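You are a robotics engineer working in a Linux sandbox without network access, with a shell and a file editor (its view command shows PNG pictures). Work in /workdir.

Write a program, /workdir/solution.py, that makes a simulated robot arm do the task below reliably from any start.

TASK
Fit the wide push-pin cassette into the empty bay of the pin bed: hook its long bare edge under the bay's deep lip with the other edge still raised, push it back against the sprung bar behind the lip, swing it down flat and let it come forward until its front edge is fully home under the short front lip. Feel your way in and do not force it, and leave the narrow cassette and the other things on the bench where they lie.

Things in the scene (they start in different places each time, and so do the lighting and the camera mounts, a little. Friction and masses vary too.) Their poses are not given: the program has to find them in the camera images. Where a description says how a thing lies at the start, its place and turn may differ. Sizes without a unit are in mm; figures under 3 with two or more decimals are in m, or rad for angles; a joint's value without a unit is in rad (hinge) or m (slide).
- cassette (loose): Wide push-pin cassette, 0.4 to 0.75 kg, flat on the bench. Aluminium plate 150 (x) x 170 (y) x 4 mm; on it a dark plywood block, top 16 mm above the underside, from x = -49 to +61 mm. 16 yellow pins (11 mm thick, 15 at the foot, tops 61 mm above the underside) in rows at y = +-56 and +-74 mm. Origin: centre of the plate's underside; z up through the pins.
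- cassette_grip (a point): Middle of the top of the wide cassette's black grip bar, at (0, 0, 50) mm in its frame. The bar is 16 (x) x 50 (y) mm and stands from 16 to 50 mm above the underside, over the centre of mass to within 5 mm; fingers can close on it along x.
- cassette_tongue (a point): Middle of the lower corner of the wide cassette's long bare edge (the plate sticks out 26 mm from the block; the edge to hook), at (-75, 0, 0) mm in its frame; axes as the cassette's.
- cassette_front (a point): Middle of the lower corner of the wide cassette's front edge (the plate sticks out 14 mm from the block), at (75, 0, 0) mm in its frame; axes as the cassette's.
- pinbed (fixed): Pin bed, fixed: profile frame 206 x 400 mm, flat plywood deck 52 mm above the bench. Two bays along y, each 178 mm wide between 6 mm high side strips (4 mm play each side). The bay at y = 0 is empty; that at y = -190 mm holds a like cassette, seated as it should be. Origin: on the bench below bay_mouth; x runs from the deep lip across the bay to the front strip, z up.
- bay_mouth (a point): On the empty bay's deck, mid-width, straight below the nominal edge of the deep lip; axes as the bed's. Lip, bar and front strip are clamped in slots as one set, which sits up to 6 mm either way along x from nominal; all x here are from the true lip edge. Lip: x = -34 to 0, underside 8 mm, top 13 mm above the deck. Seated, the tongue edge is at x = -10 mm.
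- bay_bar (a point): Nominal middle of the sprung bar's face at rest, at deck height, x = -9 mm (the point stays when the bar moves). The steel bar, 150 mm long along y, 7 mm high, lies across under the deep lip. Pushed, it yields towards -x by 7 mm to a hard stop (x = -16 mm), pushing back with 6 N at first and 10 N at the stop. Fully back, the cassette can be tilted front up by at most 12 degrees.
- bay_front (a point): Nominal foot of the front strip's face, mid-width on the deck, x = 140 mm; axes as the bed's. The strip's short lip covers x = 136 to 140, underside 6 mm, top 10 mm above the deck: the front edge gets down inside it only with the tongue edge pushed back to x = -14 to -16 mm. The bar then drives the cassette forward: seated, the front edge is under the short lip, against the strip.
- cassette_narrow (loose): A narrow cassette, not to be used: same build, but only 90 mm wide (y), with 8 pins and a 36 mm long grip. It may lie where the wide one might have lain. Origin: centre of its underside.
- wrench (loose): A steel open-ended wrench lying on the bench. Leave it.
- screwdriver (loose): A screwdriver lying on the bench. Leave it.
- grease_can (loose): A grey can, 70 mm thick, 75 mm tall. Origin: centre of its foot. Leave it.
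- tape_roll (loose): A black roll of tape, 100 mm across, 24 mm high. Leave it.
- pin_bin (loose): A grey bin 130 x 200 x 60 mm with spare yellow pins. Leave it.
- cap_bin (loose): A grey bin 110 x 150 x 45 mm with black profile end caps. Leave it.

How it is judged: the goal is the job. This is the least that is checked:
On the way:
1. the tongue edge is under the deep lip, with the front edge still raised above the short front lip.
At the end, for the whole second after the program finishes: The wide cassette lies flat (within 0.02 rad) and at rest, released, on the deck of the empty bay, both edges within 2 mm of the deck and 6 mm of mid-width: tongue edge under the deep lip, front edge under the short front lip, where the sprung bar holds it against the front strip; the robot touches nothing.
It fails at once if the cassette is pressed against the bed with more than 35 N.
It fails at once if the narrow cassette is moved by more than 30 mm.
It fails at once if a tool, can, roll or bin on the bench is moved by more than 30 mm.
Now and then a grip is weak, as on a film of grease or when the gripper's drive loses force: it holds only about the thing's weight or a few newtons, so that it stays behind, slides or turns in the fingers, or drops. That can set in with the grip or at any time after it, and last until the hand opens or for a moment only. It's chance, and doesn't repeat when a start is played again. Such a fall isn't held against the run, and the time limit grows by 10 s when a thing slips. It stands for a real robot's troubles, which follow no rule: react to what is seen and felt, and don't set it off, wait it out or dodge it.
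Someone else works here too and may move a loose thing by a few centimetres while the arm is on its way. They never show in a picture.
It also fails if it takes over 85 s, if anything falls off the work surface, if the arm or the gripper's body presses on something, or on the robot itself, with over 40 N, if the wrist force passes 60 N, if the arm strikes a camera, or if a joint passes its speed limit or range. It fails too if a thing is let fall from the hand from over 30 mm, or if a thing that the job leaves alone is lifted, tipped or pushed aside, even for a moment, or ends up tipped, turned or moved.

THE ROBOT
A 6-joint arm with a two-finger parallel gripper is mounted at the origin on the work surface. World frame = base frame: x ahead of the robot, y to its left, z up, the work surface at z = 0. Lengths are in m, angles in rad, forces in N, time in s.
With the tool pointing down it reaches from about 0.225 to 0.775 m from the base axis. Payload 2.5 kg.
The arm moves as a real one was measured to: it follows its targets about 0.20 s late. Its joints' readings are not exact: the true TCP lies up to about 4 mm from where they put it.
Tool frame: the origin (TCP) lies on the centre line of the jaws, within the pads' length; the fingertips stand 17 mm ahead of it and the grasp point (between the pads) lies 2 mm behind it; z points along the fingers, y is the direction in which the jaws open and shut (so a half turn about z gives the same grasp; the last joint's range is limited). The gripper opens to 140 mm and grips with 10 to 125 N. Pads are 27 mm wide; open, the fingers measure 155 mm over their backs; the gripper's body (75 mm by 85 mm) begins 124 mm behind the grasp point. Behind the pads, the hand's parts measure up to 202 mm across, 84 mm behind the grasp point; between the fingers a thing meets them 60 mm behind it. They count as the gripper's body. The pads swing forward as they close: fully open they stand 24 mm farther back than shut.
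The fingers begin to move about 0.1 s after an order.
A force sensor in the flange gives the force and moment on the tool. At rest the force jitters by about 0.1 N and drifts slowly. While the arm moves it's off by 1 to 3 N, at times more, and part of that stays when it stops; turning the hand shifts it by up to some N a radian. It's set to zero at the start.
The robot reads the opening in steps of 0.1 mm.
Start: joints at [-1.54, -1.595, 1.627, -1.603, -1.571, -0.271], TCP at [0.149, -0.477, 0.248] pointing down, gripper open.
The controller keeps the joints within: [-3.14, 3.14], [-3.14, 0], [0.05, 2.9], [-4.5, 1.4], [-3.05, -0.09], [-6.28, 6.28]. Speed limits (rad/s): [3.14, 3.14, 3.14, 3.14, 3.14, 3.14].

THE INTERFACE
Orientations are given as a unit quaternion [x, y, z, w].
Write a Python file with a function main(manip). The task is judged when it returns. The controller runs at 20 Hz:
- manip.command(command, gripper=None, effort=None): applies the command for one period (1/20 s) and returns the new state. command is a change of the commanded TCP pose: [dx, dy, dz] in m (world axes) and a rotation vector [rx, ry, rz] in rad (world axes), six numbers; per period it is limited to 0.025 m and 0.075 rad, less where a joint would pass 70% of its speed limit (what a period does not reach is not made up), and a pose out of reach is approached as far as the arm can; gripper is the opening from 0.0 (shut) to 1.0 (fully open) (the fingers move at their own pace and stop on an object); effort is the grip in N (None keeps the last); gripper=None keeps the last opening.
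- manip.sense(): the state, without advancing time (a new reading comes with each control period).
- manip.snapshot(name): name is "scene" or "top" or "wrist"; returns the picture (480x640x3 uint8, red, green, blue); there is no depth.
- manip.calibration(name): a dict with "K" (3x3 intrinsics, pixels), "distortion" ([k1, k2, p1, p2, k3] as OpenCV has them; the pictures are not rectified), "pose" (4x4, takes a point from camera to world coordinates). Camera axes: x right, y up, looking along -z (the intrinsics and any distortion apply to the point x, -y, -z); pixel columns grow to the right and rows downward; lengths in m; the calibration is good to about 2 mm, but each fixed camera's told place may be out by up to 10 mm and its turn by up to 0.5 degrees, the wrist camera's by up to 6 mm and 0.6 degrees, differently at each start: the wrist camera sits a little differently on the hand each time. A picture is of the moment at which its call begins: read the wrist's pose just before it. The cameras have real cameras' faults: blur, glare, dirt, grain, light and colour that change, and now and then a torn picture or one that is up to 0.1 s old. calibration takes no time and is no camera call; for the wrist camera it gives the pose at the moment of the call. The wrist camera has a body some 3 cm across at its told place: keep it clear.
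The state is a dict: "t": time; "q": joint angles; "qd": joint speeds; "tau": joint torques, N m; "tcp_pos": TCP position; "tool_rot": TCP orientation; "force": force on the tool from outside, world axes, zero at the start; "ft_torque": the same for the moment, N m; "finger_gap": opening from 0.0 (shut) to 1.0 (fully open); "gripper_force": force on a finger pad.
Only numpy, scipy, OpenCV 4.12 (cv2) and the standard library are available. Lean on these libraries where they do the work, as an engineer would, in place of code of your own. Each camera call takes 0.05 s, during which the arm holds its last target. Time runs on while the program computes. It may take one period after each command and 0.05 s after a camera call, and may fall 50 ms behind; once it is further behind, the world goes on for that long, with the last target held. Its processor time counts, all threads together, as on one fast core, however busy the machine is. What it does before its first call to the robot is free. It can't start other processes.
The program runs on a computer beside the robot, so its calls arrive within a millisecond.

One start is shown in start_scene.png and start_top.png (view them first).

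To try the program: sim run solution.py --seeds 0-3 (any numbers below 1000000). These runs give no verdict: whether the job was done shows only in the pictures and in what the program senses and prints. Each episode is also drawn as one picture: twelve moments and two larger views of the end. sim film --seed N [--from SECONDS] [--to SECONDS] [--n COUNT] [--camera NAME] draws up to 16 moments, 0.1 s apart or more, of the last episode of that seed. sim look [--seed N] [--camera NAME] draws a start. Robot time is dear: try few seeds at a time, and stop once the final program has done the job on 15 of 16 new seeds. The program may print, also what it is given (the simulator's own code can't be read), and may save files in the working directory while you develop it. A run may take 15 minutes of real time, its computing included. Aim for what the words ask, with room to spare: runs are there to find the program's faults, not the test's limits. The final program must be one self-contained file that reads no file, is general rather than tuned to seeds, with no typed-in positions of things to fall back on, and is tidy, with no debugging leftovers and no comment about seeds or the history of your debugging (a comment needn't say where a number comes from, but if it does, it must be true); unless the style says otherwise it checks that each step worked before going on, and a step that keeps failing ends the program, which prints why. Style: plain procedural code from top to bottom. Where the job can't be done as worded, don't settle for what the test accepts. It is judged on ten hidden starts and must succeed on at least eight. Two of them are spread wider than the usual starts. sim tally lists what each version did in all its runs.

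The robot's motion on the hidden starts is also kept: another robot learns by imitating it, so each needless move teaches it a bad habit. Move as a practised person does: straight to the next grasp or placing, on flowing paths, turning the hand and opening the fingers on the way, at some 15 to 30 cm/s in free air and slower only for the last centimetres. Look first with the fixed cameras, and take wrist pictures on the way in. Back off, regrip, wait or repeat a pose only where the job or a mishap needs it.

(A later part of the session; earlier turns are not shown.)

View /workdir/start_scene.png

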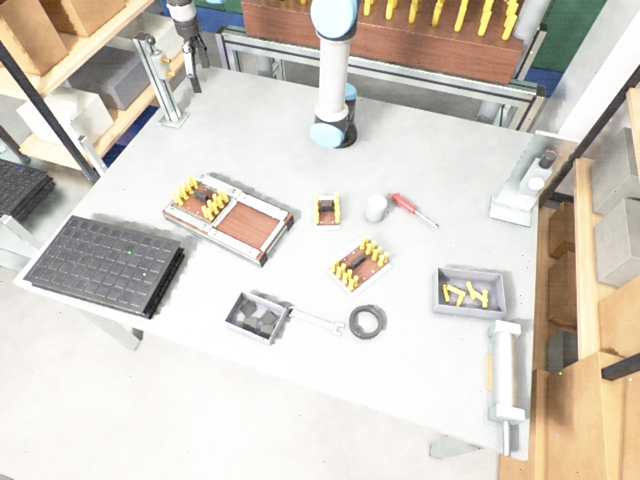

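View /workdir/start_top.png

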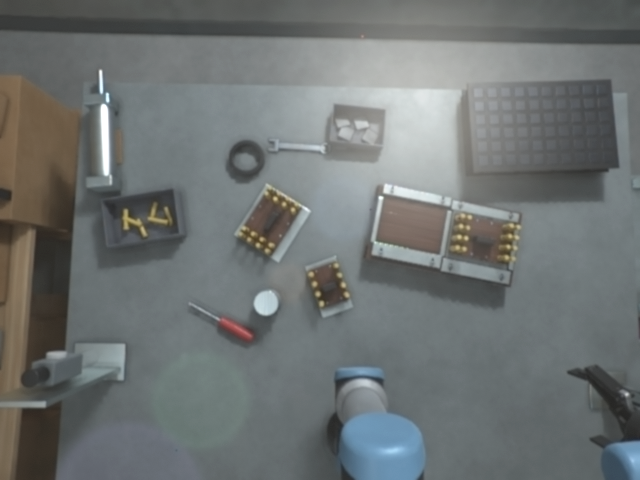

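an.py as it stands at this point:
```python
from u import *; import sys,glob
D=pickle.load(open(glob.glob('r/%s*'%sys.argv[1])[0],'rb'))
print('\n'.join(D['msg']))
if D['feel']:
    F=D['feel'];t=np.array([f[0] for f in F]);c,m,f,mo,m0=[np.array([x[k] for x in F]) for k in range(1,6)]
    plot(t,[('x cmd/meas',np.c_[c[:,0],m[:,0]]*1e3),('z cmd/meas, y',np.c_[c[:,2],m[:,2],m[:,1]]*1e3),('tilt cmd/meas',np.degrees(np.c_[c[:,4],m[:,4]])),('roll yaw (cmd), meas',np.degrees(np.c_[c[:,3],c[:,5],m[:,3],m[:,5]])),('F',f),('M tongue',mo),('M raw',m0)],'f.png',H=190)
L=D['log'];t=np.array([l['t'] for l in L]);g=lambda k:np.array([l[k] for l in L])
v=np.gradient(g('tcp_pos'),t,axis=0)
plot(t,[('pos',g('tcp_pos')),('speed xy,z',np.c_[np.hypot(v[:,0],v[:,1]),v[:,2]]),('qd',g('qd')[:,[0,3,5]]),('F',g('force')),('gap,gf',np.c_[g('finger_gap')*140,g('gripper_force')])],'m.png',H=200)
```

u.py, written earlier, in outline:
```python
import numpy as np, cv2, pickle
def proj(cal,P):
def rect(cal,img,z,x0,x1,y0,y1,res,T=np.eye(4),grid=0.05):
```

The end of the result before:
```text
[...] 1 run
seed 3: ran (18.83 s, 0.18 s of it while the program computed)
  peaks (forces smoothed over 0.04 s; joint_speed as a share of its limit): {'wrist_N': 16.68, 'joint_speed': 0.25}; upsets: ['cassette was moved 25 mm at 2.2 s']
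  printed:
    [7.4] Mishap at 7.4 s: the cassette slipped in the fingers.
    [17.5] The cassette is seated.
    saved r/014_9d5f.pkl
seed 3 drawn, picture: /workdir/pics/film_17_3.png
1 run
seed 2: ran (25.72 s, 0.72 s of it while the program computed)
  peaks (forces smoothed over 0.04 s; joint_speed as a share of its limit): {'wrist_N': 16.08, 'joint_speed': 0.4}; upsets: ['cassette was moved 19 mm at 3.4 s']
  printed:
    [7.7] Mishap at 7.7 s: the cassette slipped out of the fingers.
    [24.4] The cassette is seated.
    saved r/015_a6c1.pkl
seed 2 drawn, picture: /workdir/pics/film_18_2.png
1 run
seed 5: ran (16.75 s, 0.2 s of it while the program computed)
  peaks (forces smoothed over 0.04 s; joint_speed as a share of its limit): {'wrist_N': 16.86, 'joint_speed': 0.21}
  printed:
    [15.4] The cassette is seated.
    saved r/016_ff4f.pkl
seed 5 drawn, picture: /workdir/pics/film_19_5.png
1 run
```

```bash
cd /workdir; for k in 013 014 015 016; do echo == $k; python3 an.py $k | sed -n '/INJECT/,$p' | cut -c1-220; cp m.png m$k.png; cp f.png f$k.png; done; sim film --seed 7 --from 7.8 --to 15.5 --n 16 --camera wrist; sim film --seed 2 --from 7.3 --to 14 --n 12
```

```text
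== 013
7.64 INJECT [ 0.472 -0.113  0.154]
7.69 watch 0.994 [0.04, 0.09, 0.19, -0.1, 0.27, 0.5]
8.14 watch 0.141 [-5.84, 19.0, -28.83, 16.87, -0.32, 1.56]
8.24 PRINT Mishap at 8.2 s: the cassette slipped out of the fingers.
8.64 sight 0.162 [469.73, -253.02, 100.4, -3.64, -2.84, -6.33] 0.12355292
9.79 search [0.63, 0.63, 0.6, 0.59, 0.58, 0.57, 0.57, 0.56] [0.0, 0.29, 0.73, 0.31, 0.22, 0.3, 0.3, 0.18, 0.19] [476.72, -169.96, 34.55, -24.57, 0.67, -5.79]
10.90 sight 0.908 [477.06, -173.04, 41.52, -27.62, 0.95, -5.8] 0.2654984
11.15 sight 0.962 [477.5, -172.4, 40.34, -27.5, 1.08, -5.9] 0.22079743
11.40 sight 0.937 [477.82, -172.22, 39.05, -26.97, 1.07, -5.88] 0.17761552
11.65 sight 0.913 [477.97, -172.13, 40.09, -27.0, 0.98, -5.82] 0.1921009
11.90 sight 0.889 [477.91, -172.18, 39.7, -26.8, 1.02, -5.81] 0.20172091
12.55 grip 0.918 [-0.16, 0.0, 39.49, -179.98, -0.0, -90.0] [0.35, -0.4, 39.0, 179.75, 0.0, -90.17] 0.012
12.75 PRINT Mishap at 12.8 s: the grip is too weak to lift with.
13.30 sight 0.909 [478.24, -171.95, 40.06, -26.8, 1.17, -5.5] 0.20235966
13.40 sight 0.905 [478.25, -171.98, 39.92, -26.82, 1.18, -5.51] 0.20269746
13.65 sight 0.897 [478.26, -172.02, 39.77, -26.77, 1.15, -5.52] 0.19630171
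14.30 grip 0.942 [-0.08, 0.0, 39.51, -179.99, -0.0, -90.0] [0.37, -0.39, 39.2, 179.79, 0.01, -90.15] 0.012
14.65 watch 0.941 [0.39, 0.04, -0.19, 0.02, 0.04, 0.42]
14.90 watch 0.982 [0.33, 0.01, -0.35, -0.01, 0.05, 0.47]
15.15 watch 0.976 [0.32, -0.04, -0.39, -0.06, 0.06, 0.45]
15.60 watch 0.988 [0.39, -0.35, -0.87, -0.33, 0.06, 0.42]
15.85 watch 1.000 [0.43, -0.39, -1.18, -0.38, 0.03, 0.43]
15.85 bay 0.825 [374.52, -300.14, 51.89, 0.01, -0.0, -5.81]
16.10 watch 0.988 [0.48, -0.32, -1.36, -0.35, 0.0, 0.43]
16.10 bay 0.955 [373.85, -300.16, 51.91, 0.01, -0.0, -5.74]
16.35 watch 0.988 [0.48, -0.39, -1.47, -0.41, -0.02, 0.43]
16.35 bay 1.000 [373.57, -299.99, 51.99, 0.01, -0.0, -5.79]
16.55 watch 0.988 [0.49, -0.37, -1.37, -0.4, -0.02, 0.44]
16.85 watch 0.976 [0.52, -0.41, -1.63, -0.47, -0.04, 0.43]
18.00 touch [ 0.5 -0.4  4.3] [ 6.800e+00  2.000e-01  1.500e+00  6.000e-01  1.193e+02 -1.000e-01]
18.00 watch 0.982 [0.26, -0.02, -1.62, -0.03, 0.18, 0.46]
18.00 touched [ 6.8e+00  1.0e-01  2.5e+00 -0.0e+00  1.2e+02  0.0e+00] 0.001
20.40 stop [14.5  1.5  2.1] [-17.4   0.4   2.7   0.5 124.1   0.9]
23.05 swung [13.3  1.4  7.9] 4.695 [-17.3   0.1   2.9  -0.3 -19.1   0.6]
25.00 sight 0.988 [438.17, -305.81, 54.19, 0.37, 0.6, -5.81] 0.18238343
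25.00 seated? [-10.1   0.7   3.    6.5 -10.4  -0.2]
25.00 PRINT The cassette is seated.
== 014
7.13 INJECT [ 0.572 -0.168  0.14 ]
7.23 watch 0.977 [-0.22, 0.46, 1.33, 0.48, 0.21, 0.16]
7.23 bay 0.939 [490.26, -189.44, 51.99, 0.01, -0.0, 2.08]
7.38 touch [-0.8 -0.2  7.4] [ 17.    2.9  36.9  -0.2 118.8   2.2]
7.38 watch 0.642 [0.14, 0.47, -27.87, 1.04, 0.33, 0.1]
7.38 touched [ 20.4   3.8  10.1  18.2 120.   -3.7] 0.029
7.38 PRINT Mishap at 7.4 s: the cassette slipped in the fingers.
7.93 sight 0.918 [583.15, -183.96, 59.83, 0.57, -4.6, 1.86] 0.17382619
8.03 sight 0.921 [583.16, -184.06, 59.65, 0.46, -4.54, 1.9] 0.17271303
8.28 sight 0.959 [583.1, -184.07, 59.68, 0.41, -4.48, 1.85] 0.17562847
8.53 sight 0.972 [583.14, -184.05, 59.66, 0.47, -4.46, 1.88] 0.16302636
8.78 sight 0.933 [582.96, -184.09, 59.74, 0.38, -4.38, 1.83] 0.17084274
9.53 grip 0.982 [-0.03, -0.0, 39.54, -179.98, -0.0, -90.0] [-0.11, -0.09, 39.72, -179.87, 0.03, -90.1] 0.012
9.53 bay 0.932 [490.14, -189.08, 52.01, 0.01, -0.0, 1.96]
13.18 stop [14.1  0.7  0.6] [-18.    0.3   2.5   9.2 125.3  -1.6]
15.83 swung [13.5  2.4  7.4] 3.519 [-17.8   0.3   2.8   8.8 -18.6  -1.7]
17.48 sight 0.874 [554.76, -186.73, 53.94, 0.39, 0.39, 2.08] 0.16483968
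17.48 seated? [-10.3  -0.    2.4   6.9  -6.8   2. ]
17.48 PRINT The cassette is seated.
== 015
7.24 INJECT [0.411 0.162 0.154]
7.59 watch 0.140 [2.87, 26.74, -7.87, 19.84, 0.19, -0.78]
7.74 PRINT Mishap at 7.7 s: the cassette slipped out of the fingers.
8.14 sight 0.170 [364.67, -15.97, 91.25, 1.18, -8.26, -30.66] -6.6670764e-05
9.44 search [0.74, 0.7, 0.7, 0.67, 0.66, 0.65, 0.64, 0.64] [0.0, 0.85, 0.28, 0.27, 0.83, 0.21, 0.84, 0.84, 0.17] [411.82, 108.09, 42.12, 8.34, -23.38, -32.35]
10.37 sight 0.885 [410.68, 108.85, 42.38, 8.05, -21.78, -32.16] 0.0072694663
10.62 sight 0.913 [411.7, 108.47, 44.65, 8.85, -24.87, -32.67] 0.039458144
10.87 sight 0.972 [412.19, 108.62, 44.6, 9.41, -25.55, -32.99] 0.11911945
11.12 sight 0.921 [412.48, 108.59, 43.69, 9.46, -25.69, -33.07] 0.12043539
11.37 sight 0.913 [412.52, 108.67, 43.23, 9.49, -25.79, -33.11] 0.11694009
12.07 grip 0.957 [-0.13, -0.0, 39.26, 179.99, -0.0, 90.0] [0.25, -0.32, 39.06, -179.97, -0.02, 90.24] 0.012
12.42 watch 0.951 [-0.36, 0.03, -0.04, 0.02, 0.03, -0.28]
12.67 watch 0.962 [-0.37, 0.14, -0.23, 0.13, 0.05, -0.29]
12.92 watch 1.000 [-0.32, 0.07, -0.13, 0.05, 0.02, -0.28]
13.37 watch 0.984 [-0.31, 0.1, -0.23, 0.14, 0.03, -0.25]
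13.82 watch 0.978 [-0.38, 0.03, -0.2, 0.1, 0.06, -0.27]
14.27 watch 0.978 [-0.33, 0.21, -0.06, 0.26, 0.07, -0.22]
14.72 watch 0.973 [-0.29, 0.23, -0.3, 0.3, 0.04, -0.22]
14.97 watch 0.973 [-0.3, 0.26, -0.2, 0.31, 0.02, -0.23]
14.97 bay 0.694 [351.68, -352.34, 52.0, -0.0, 0.0, -9.96]
15.22 watch 0.967 [-0.29, 0.33, -0.14, 0.37, 0.02, -0.21]
15.22 bay 0.929 [352.29, -353.74, 52.0, 0.0, 0.0, -9.72]
15.47 watch 0.973 [-0.28, 0.33, -0.16, 0.36, 0.0, -0.21]
15.47 bay 1.000 [352.42, -353.4, 52.01, -0.0, -0.0, -9.48]
15.67 watch 0.967 [-0.28, 0.33, -0.17, 0.37, 0.01, -0.2]
15.97 watch 0.962 [-0.28, 0.38, -0.09, 0.41, 0.01, -0.2]
17.42 touch [0.3 2.  5.6] [  6.8   0.3  -1.2   0.8 119.4  -0. ]
17.42 watch 0.940 [-0.62, 0.32, -0.12, 0.33, 0.31, -0.31]
17.42 touched [  6.8   0.2  -0.3  -0.  120.    0. ] 0.000
19.82 stop [14.3 -0.1  1. ] [-1.760e+01  2.000e-01  1.000e-01  2.000e-01  1.238e+02  7.000e-01]
22.42 swung [11.1  2.4  8.5] 4.033 [-17.7   0.2   0.3  -0.2 -18.6   0.4]
24.37 sight 0.844 [416.77, -363.66, 52.93, 0.48, -0.82, -9.38] 0.1495492
24.37 seated? [-9.8  0.3 -0.1  8.3 14.2  1.8]
24.37 PRINT The cassette is seated.
== 016
11.25 INJECT [ 0.512 -0.29   0.101]
13.45 swung [12.3  2.5  6.3] 2.630 [-16.9   0.3   0.8   0.2 -14.    0.7]
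15.40 sight 0.922 [523.94, -290.78, 53.63, -0.14, 0.3, -5.15] 0.21694459
15.40 seated? [-9.6  0.4  2.  -2.5 -5.2  0. ]
15.40 PRINT The cassette is seated.
picture: /workdir/pics/part_0_7.png
picture: /workdir/pics/part_1_2.png
```

View /workdir/pics/part_0_7.png

View /workdir/m013.png

View /workdir/m014.png

```bash
cd /workdir; sim tally; python3 -c "
from u import *;import glob
for k,a,b in (('016',11.1,11.8),('013',12.3,13.0),('014',9.2,10.2)):
  D=pickle.load(open(glob.glob('r/%s*'%k)[0],'rb'))
  for l in D['log']:
    if a<l['t']<b: print(k,'%.2f'%l['t'],l['force'].round(1),round(l['finger_gap']*140,1),round(l['gripper_force']))
"
```

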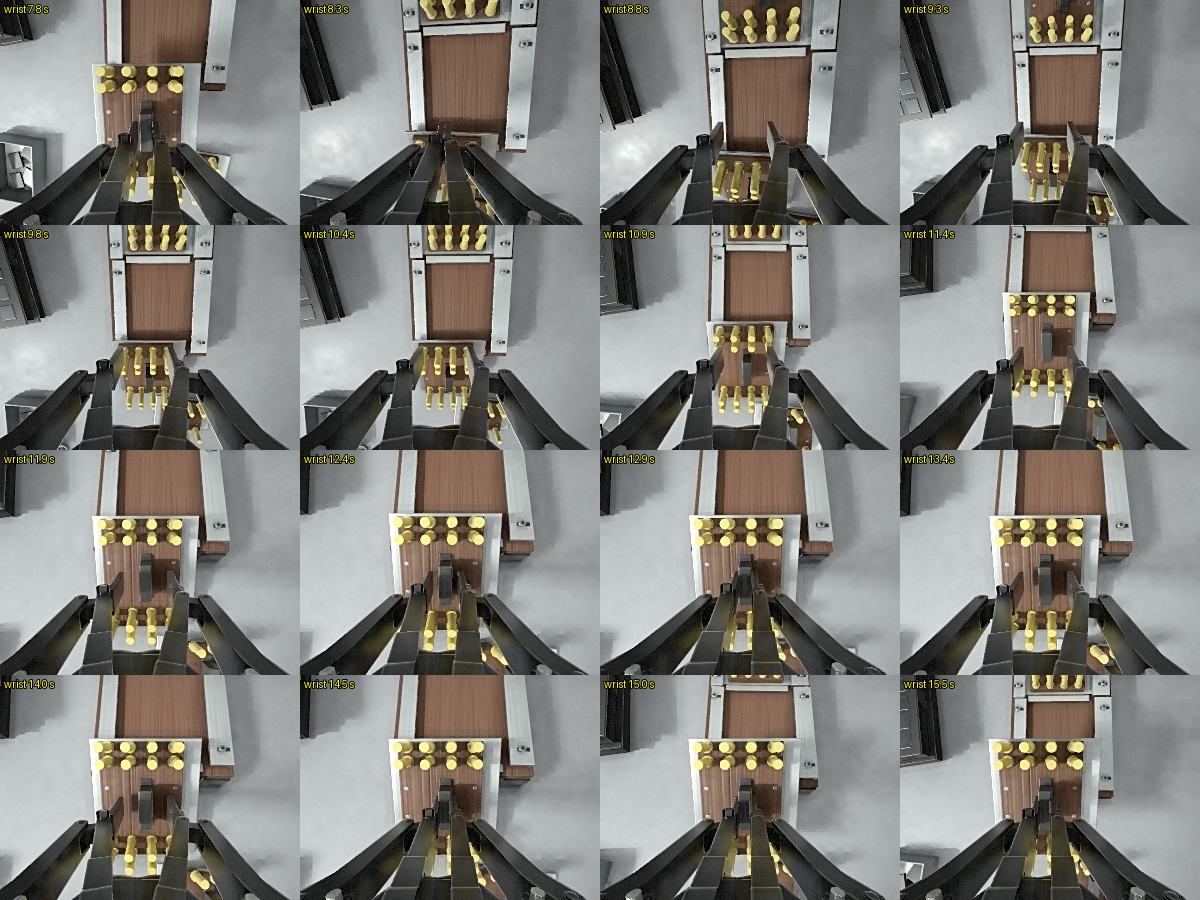

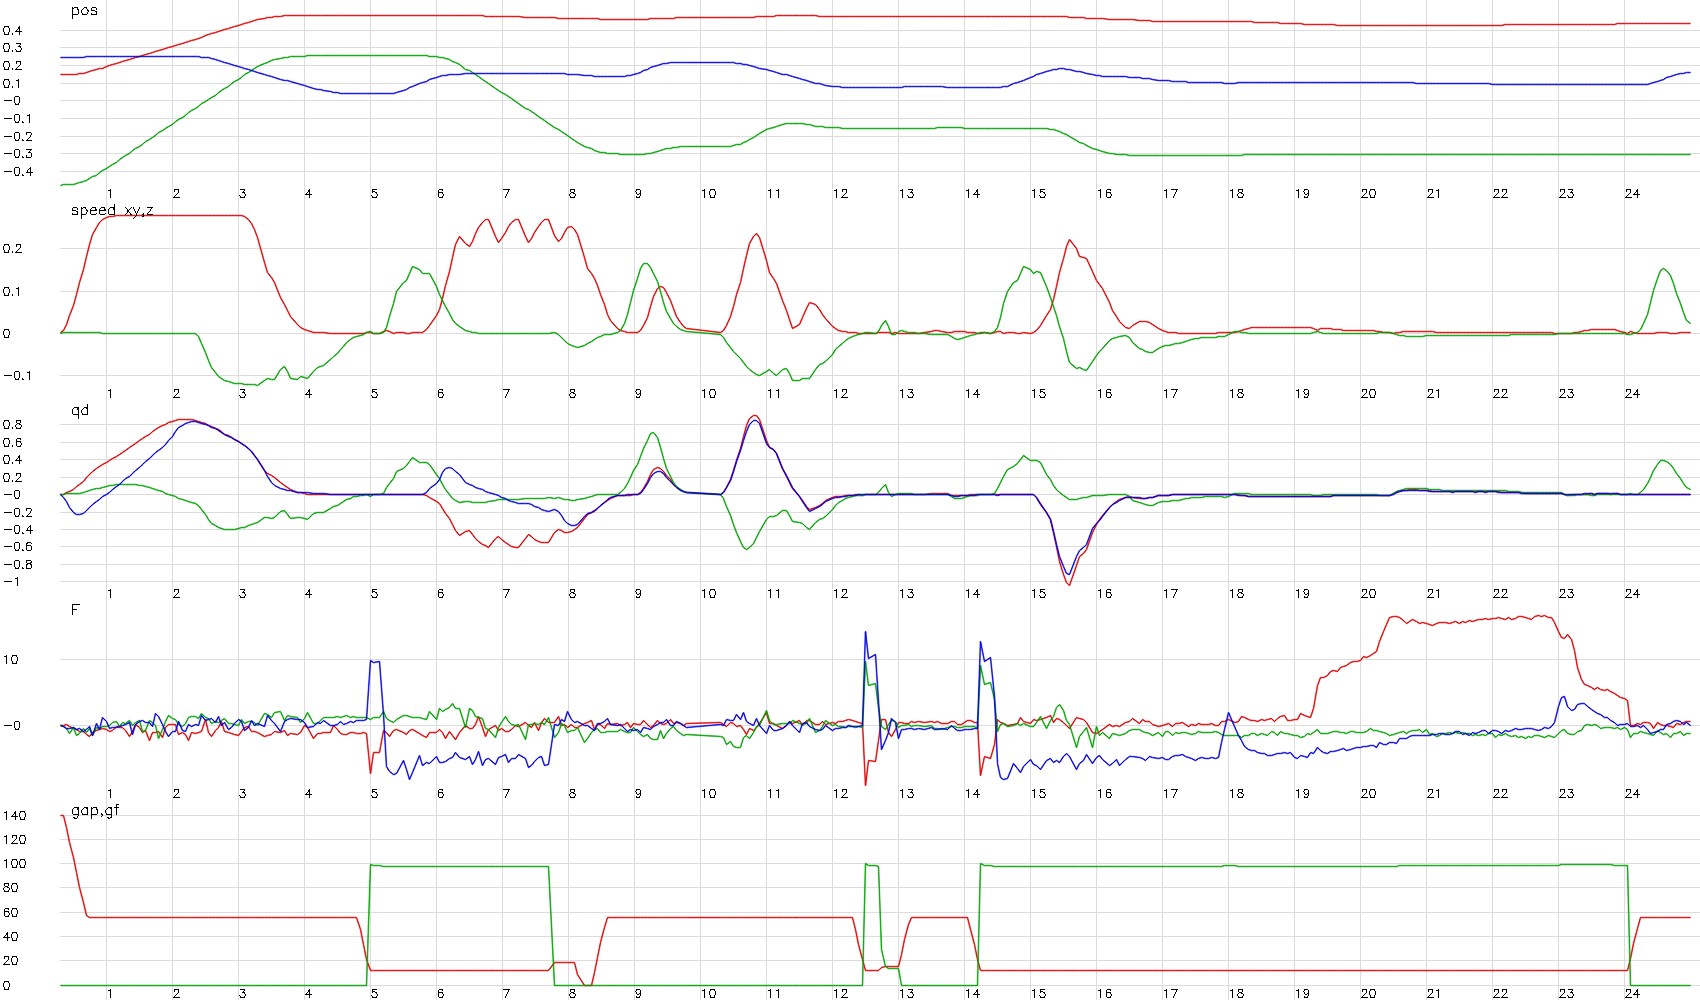

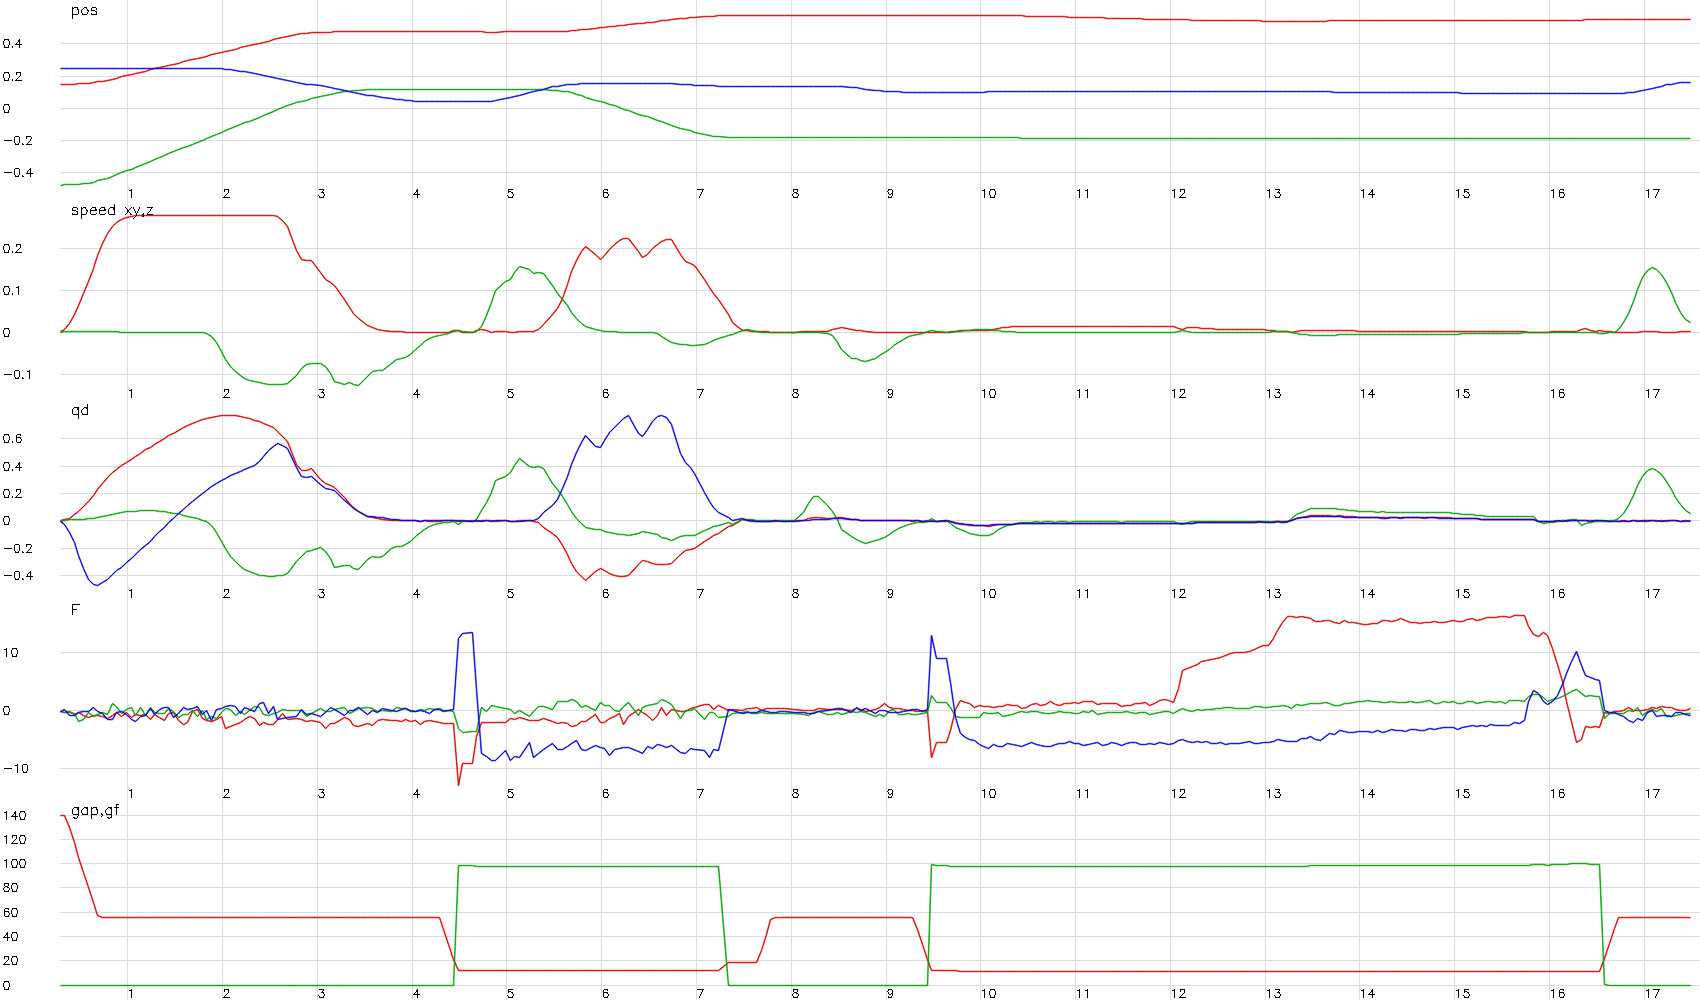

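```text
version 1, grab.py: 1 runs, on seeds 0; peak wrist force 0 N, highest fall 0 mm, largest shift of a thing to be left alone 0 mm
version 2, ex1.py: 1 runs, on seeds 0; peak wrist force 7 N, highest fall 0 mm, largest shift of a thing to be left alone 0 mm
version 3, dev.py: 1 runs, on seeds 0; peak wrist force 19 N, highest fall 0 mm, largest shift of a thing to be left alone 0 mm
version 4, dev.py: 4 runs, on seeds 1-4; peak wrist force 18 N, highest fall 0 mm, largest shift of a thing to be left alone 0 mm
version 5, dev.py: 8 runs, on seeds 5-12; peak wrist force 17 N, highest fall 0 mm, largest shift of a thing to be left alone 0 mm
version 6, inj_7.py: 1 runs, on seeds 7; peak wrist force 16 N, highest fall 40 mm, largest shift of a thing to be left alone 0 mm
version 7, inj_3.py: 1 runs, on seeds 3; peak wrist force 17 N, highest fall 28 mm, largest shift of a thing to be left alone 0 mm
version 8, inj_2.py: 1 runs, on seeds 2; peak wrist force 16 N, highest fall 40 mm, largest shift of a thing to be left alone 0 mm
version 9, inj_5.py: 1 runs, on seeds 5; peak wrist force 17 N, highest fall 0 mm, largest shift of a thing to be left alone 0 mm
The program as it stands hasn't run.
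016 11.15 [17.  -0.7 -6. ] 11.8 98
016 11.20 [16.8 -0.5 -5.5] 11.8 98
016 11.25 [16.4 -0.5 -5.2] 11.8 98
016 11.30 [16.1 -0.2 -6. ] 13.0 68
016 11.35 [16.4 -0.5 -6. ] 13.0 68
016 11.40 [16.  -0.2 -6.1] 13.0 68
016 11.45 [15.7 -0.3 -5.5] 13.0 68
016 11.50 [15.5 -0.4 -5.7] 13.0 68
016 11.55 [15.9 -0.5 -5.4] 13.0 68
016 11.60 [15.6  0.1 -5.3] 13.0 68
016 11.65 [16.1 -0.3 -5. ] 13.0 68
016 11.70 [15.7 -0.1 -5. ] 13.0 68
016 11.75 [15.1 -0.6 -5.4] 13.0 68
013 12.35 [ 0.6 -0.4 -0.3] 46.0 0
013 12.40 [ 0.4 -0.2 -0.2] 33.7 0
013 12.45 [ 0.3 -0.3 -0. ] 21.2 0
013 12.50 [-9.2  9.8 14.3] 11.8 100
013 12.55 [-5.5  6.1 10.2] 11.8 98
013 12.65 [-5.5  6.4 10.8] 11.8 98
013 12.70 [-2.4  2.7  3.7] 11.8 98
013 12.75 [ 0.8 -0.2 -3.7] 14.8 30
013 12.80 [ 0.8 -0.6 -2.4] 15.3 15
013 12.85 [-1.2  0.1 -1.1] 15.3 14
013 12.90 [-1.7  0.7  1.1] 15.3 14
013 12.95 [-0.7  0.6  0.4] 15.3 14
014 9.23 [ 0.1 -0.5 -0. ] 56.0 0
014 9.28 [-0.  -0.7  0.2] 56.0 0
014 9.33 [-0.1 -0.7  0.1] 46.0 0
014 9.38 [-0.1 -0.6 -0.1] 33.7 0
014 9.43 [-0.1 -0.4  0.1] 21.2 0
014 9.48 [-8.2  2.5 12.9] 11.6 100
014 9.53 [-5.5  1.3  9. ] 11.6 98
014 9.63 [-5.5  1.4  9.1] 11.6 98
014 9.68 [-3.4  0.5  4.9] 11.6 98
014 9.73 [ 0.2 -1.1 -1.1] 11.6 98
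014 9.78 [ 1.8 -1.2 -3.9] 11.5 98
014 9.83 [ 1.4 -1.3 -4.7] 11.5 98
014 9.88 [ 1.2 -1.1 -5.1] 11.5 98
014 9.93 [ 0.6 -1.2 -5.1] 11.5 98
014 9.98 [ 0.8 -1.1 -5.9] 11.5 98
014 10.03 [ 0.6 -0.3 -6.1] 11.5 98
014 10.08 [ 0.7 -0.5 -6.5] 11.5 98
014 10.13 [ 0.5 -0.5 -5.9] 11.5 98
014 10.18 [ 0.7 -0.4 -6.2] 11.5 98
```

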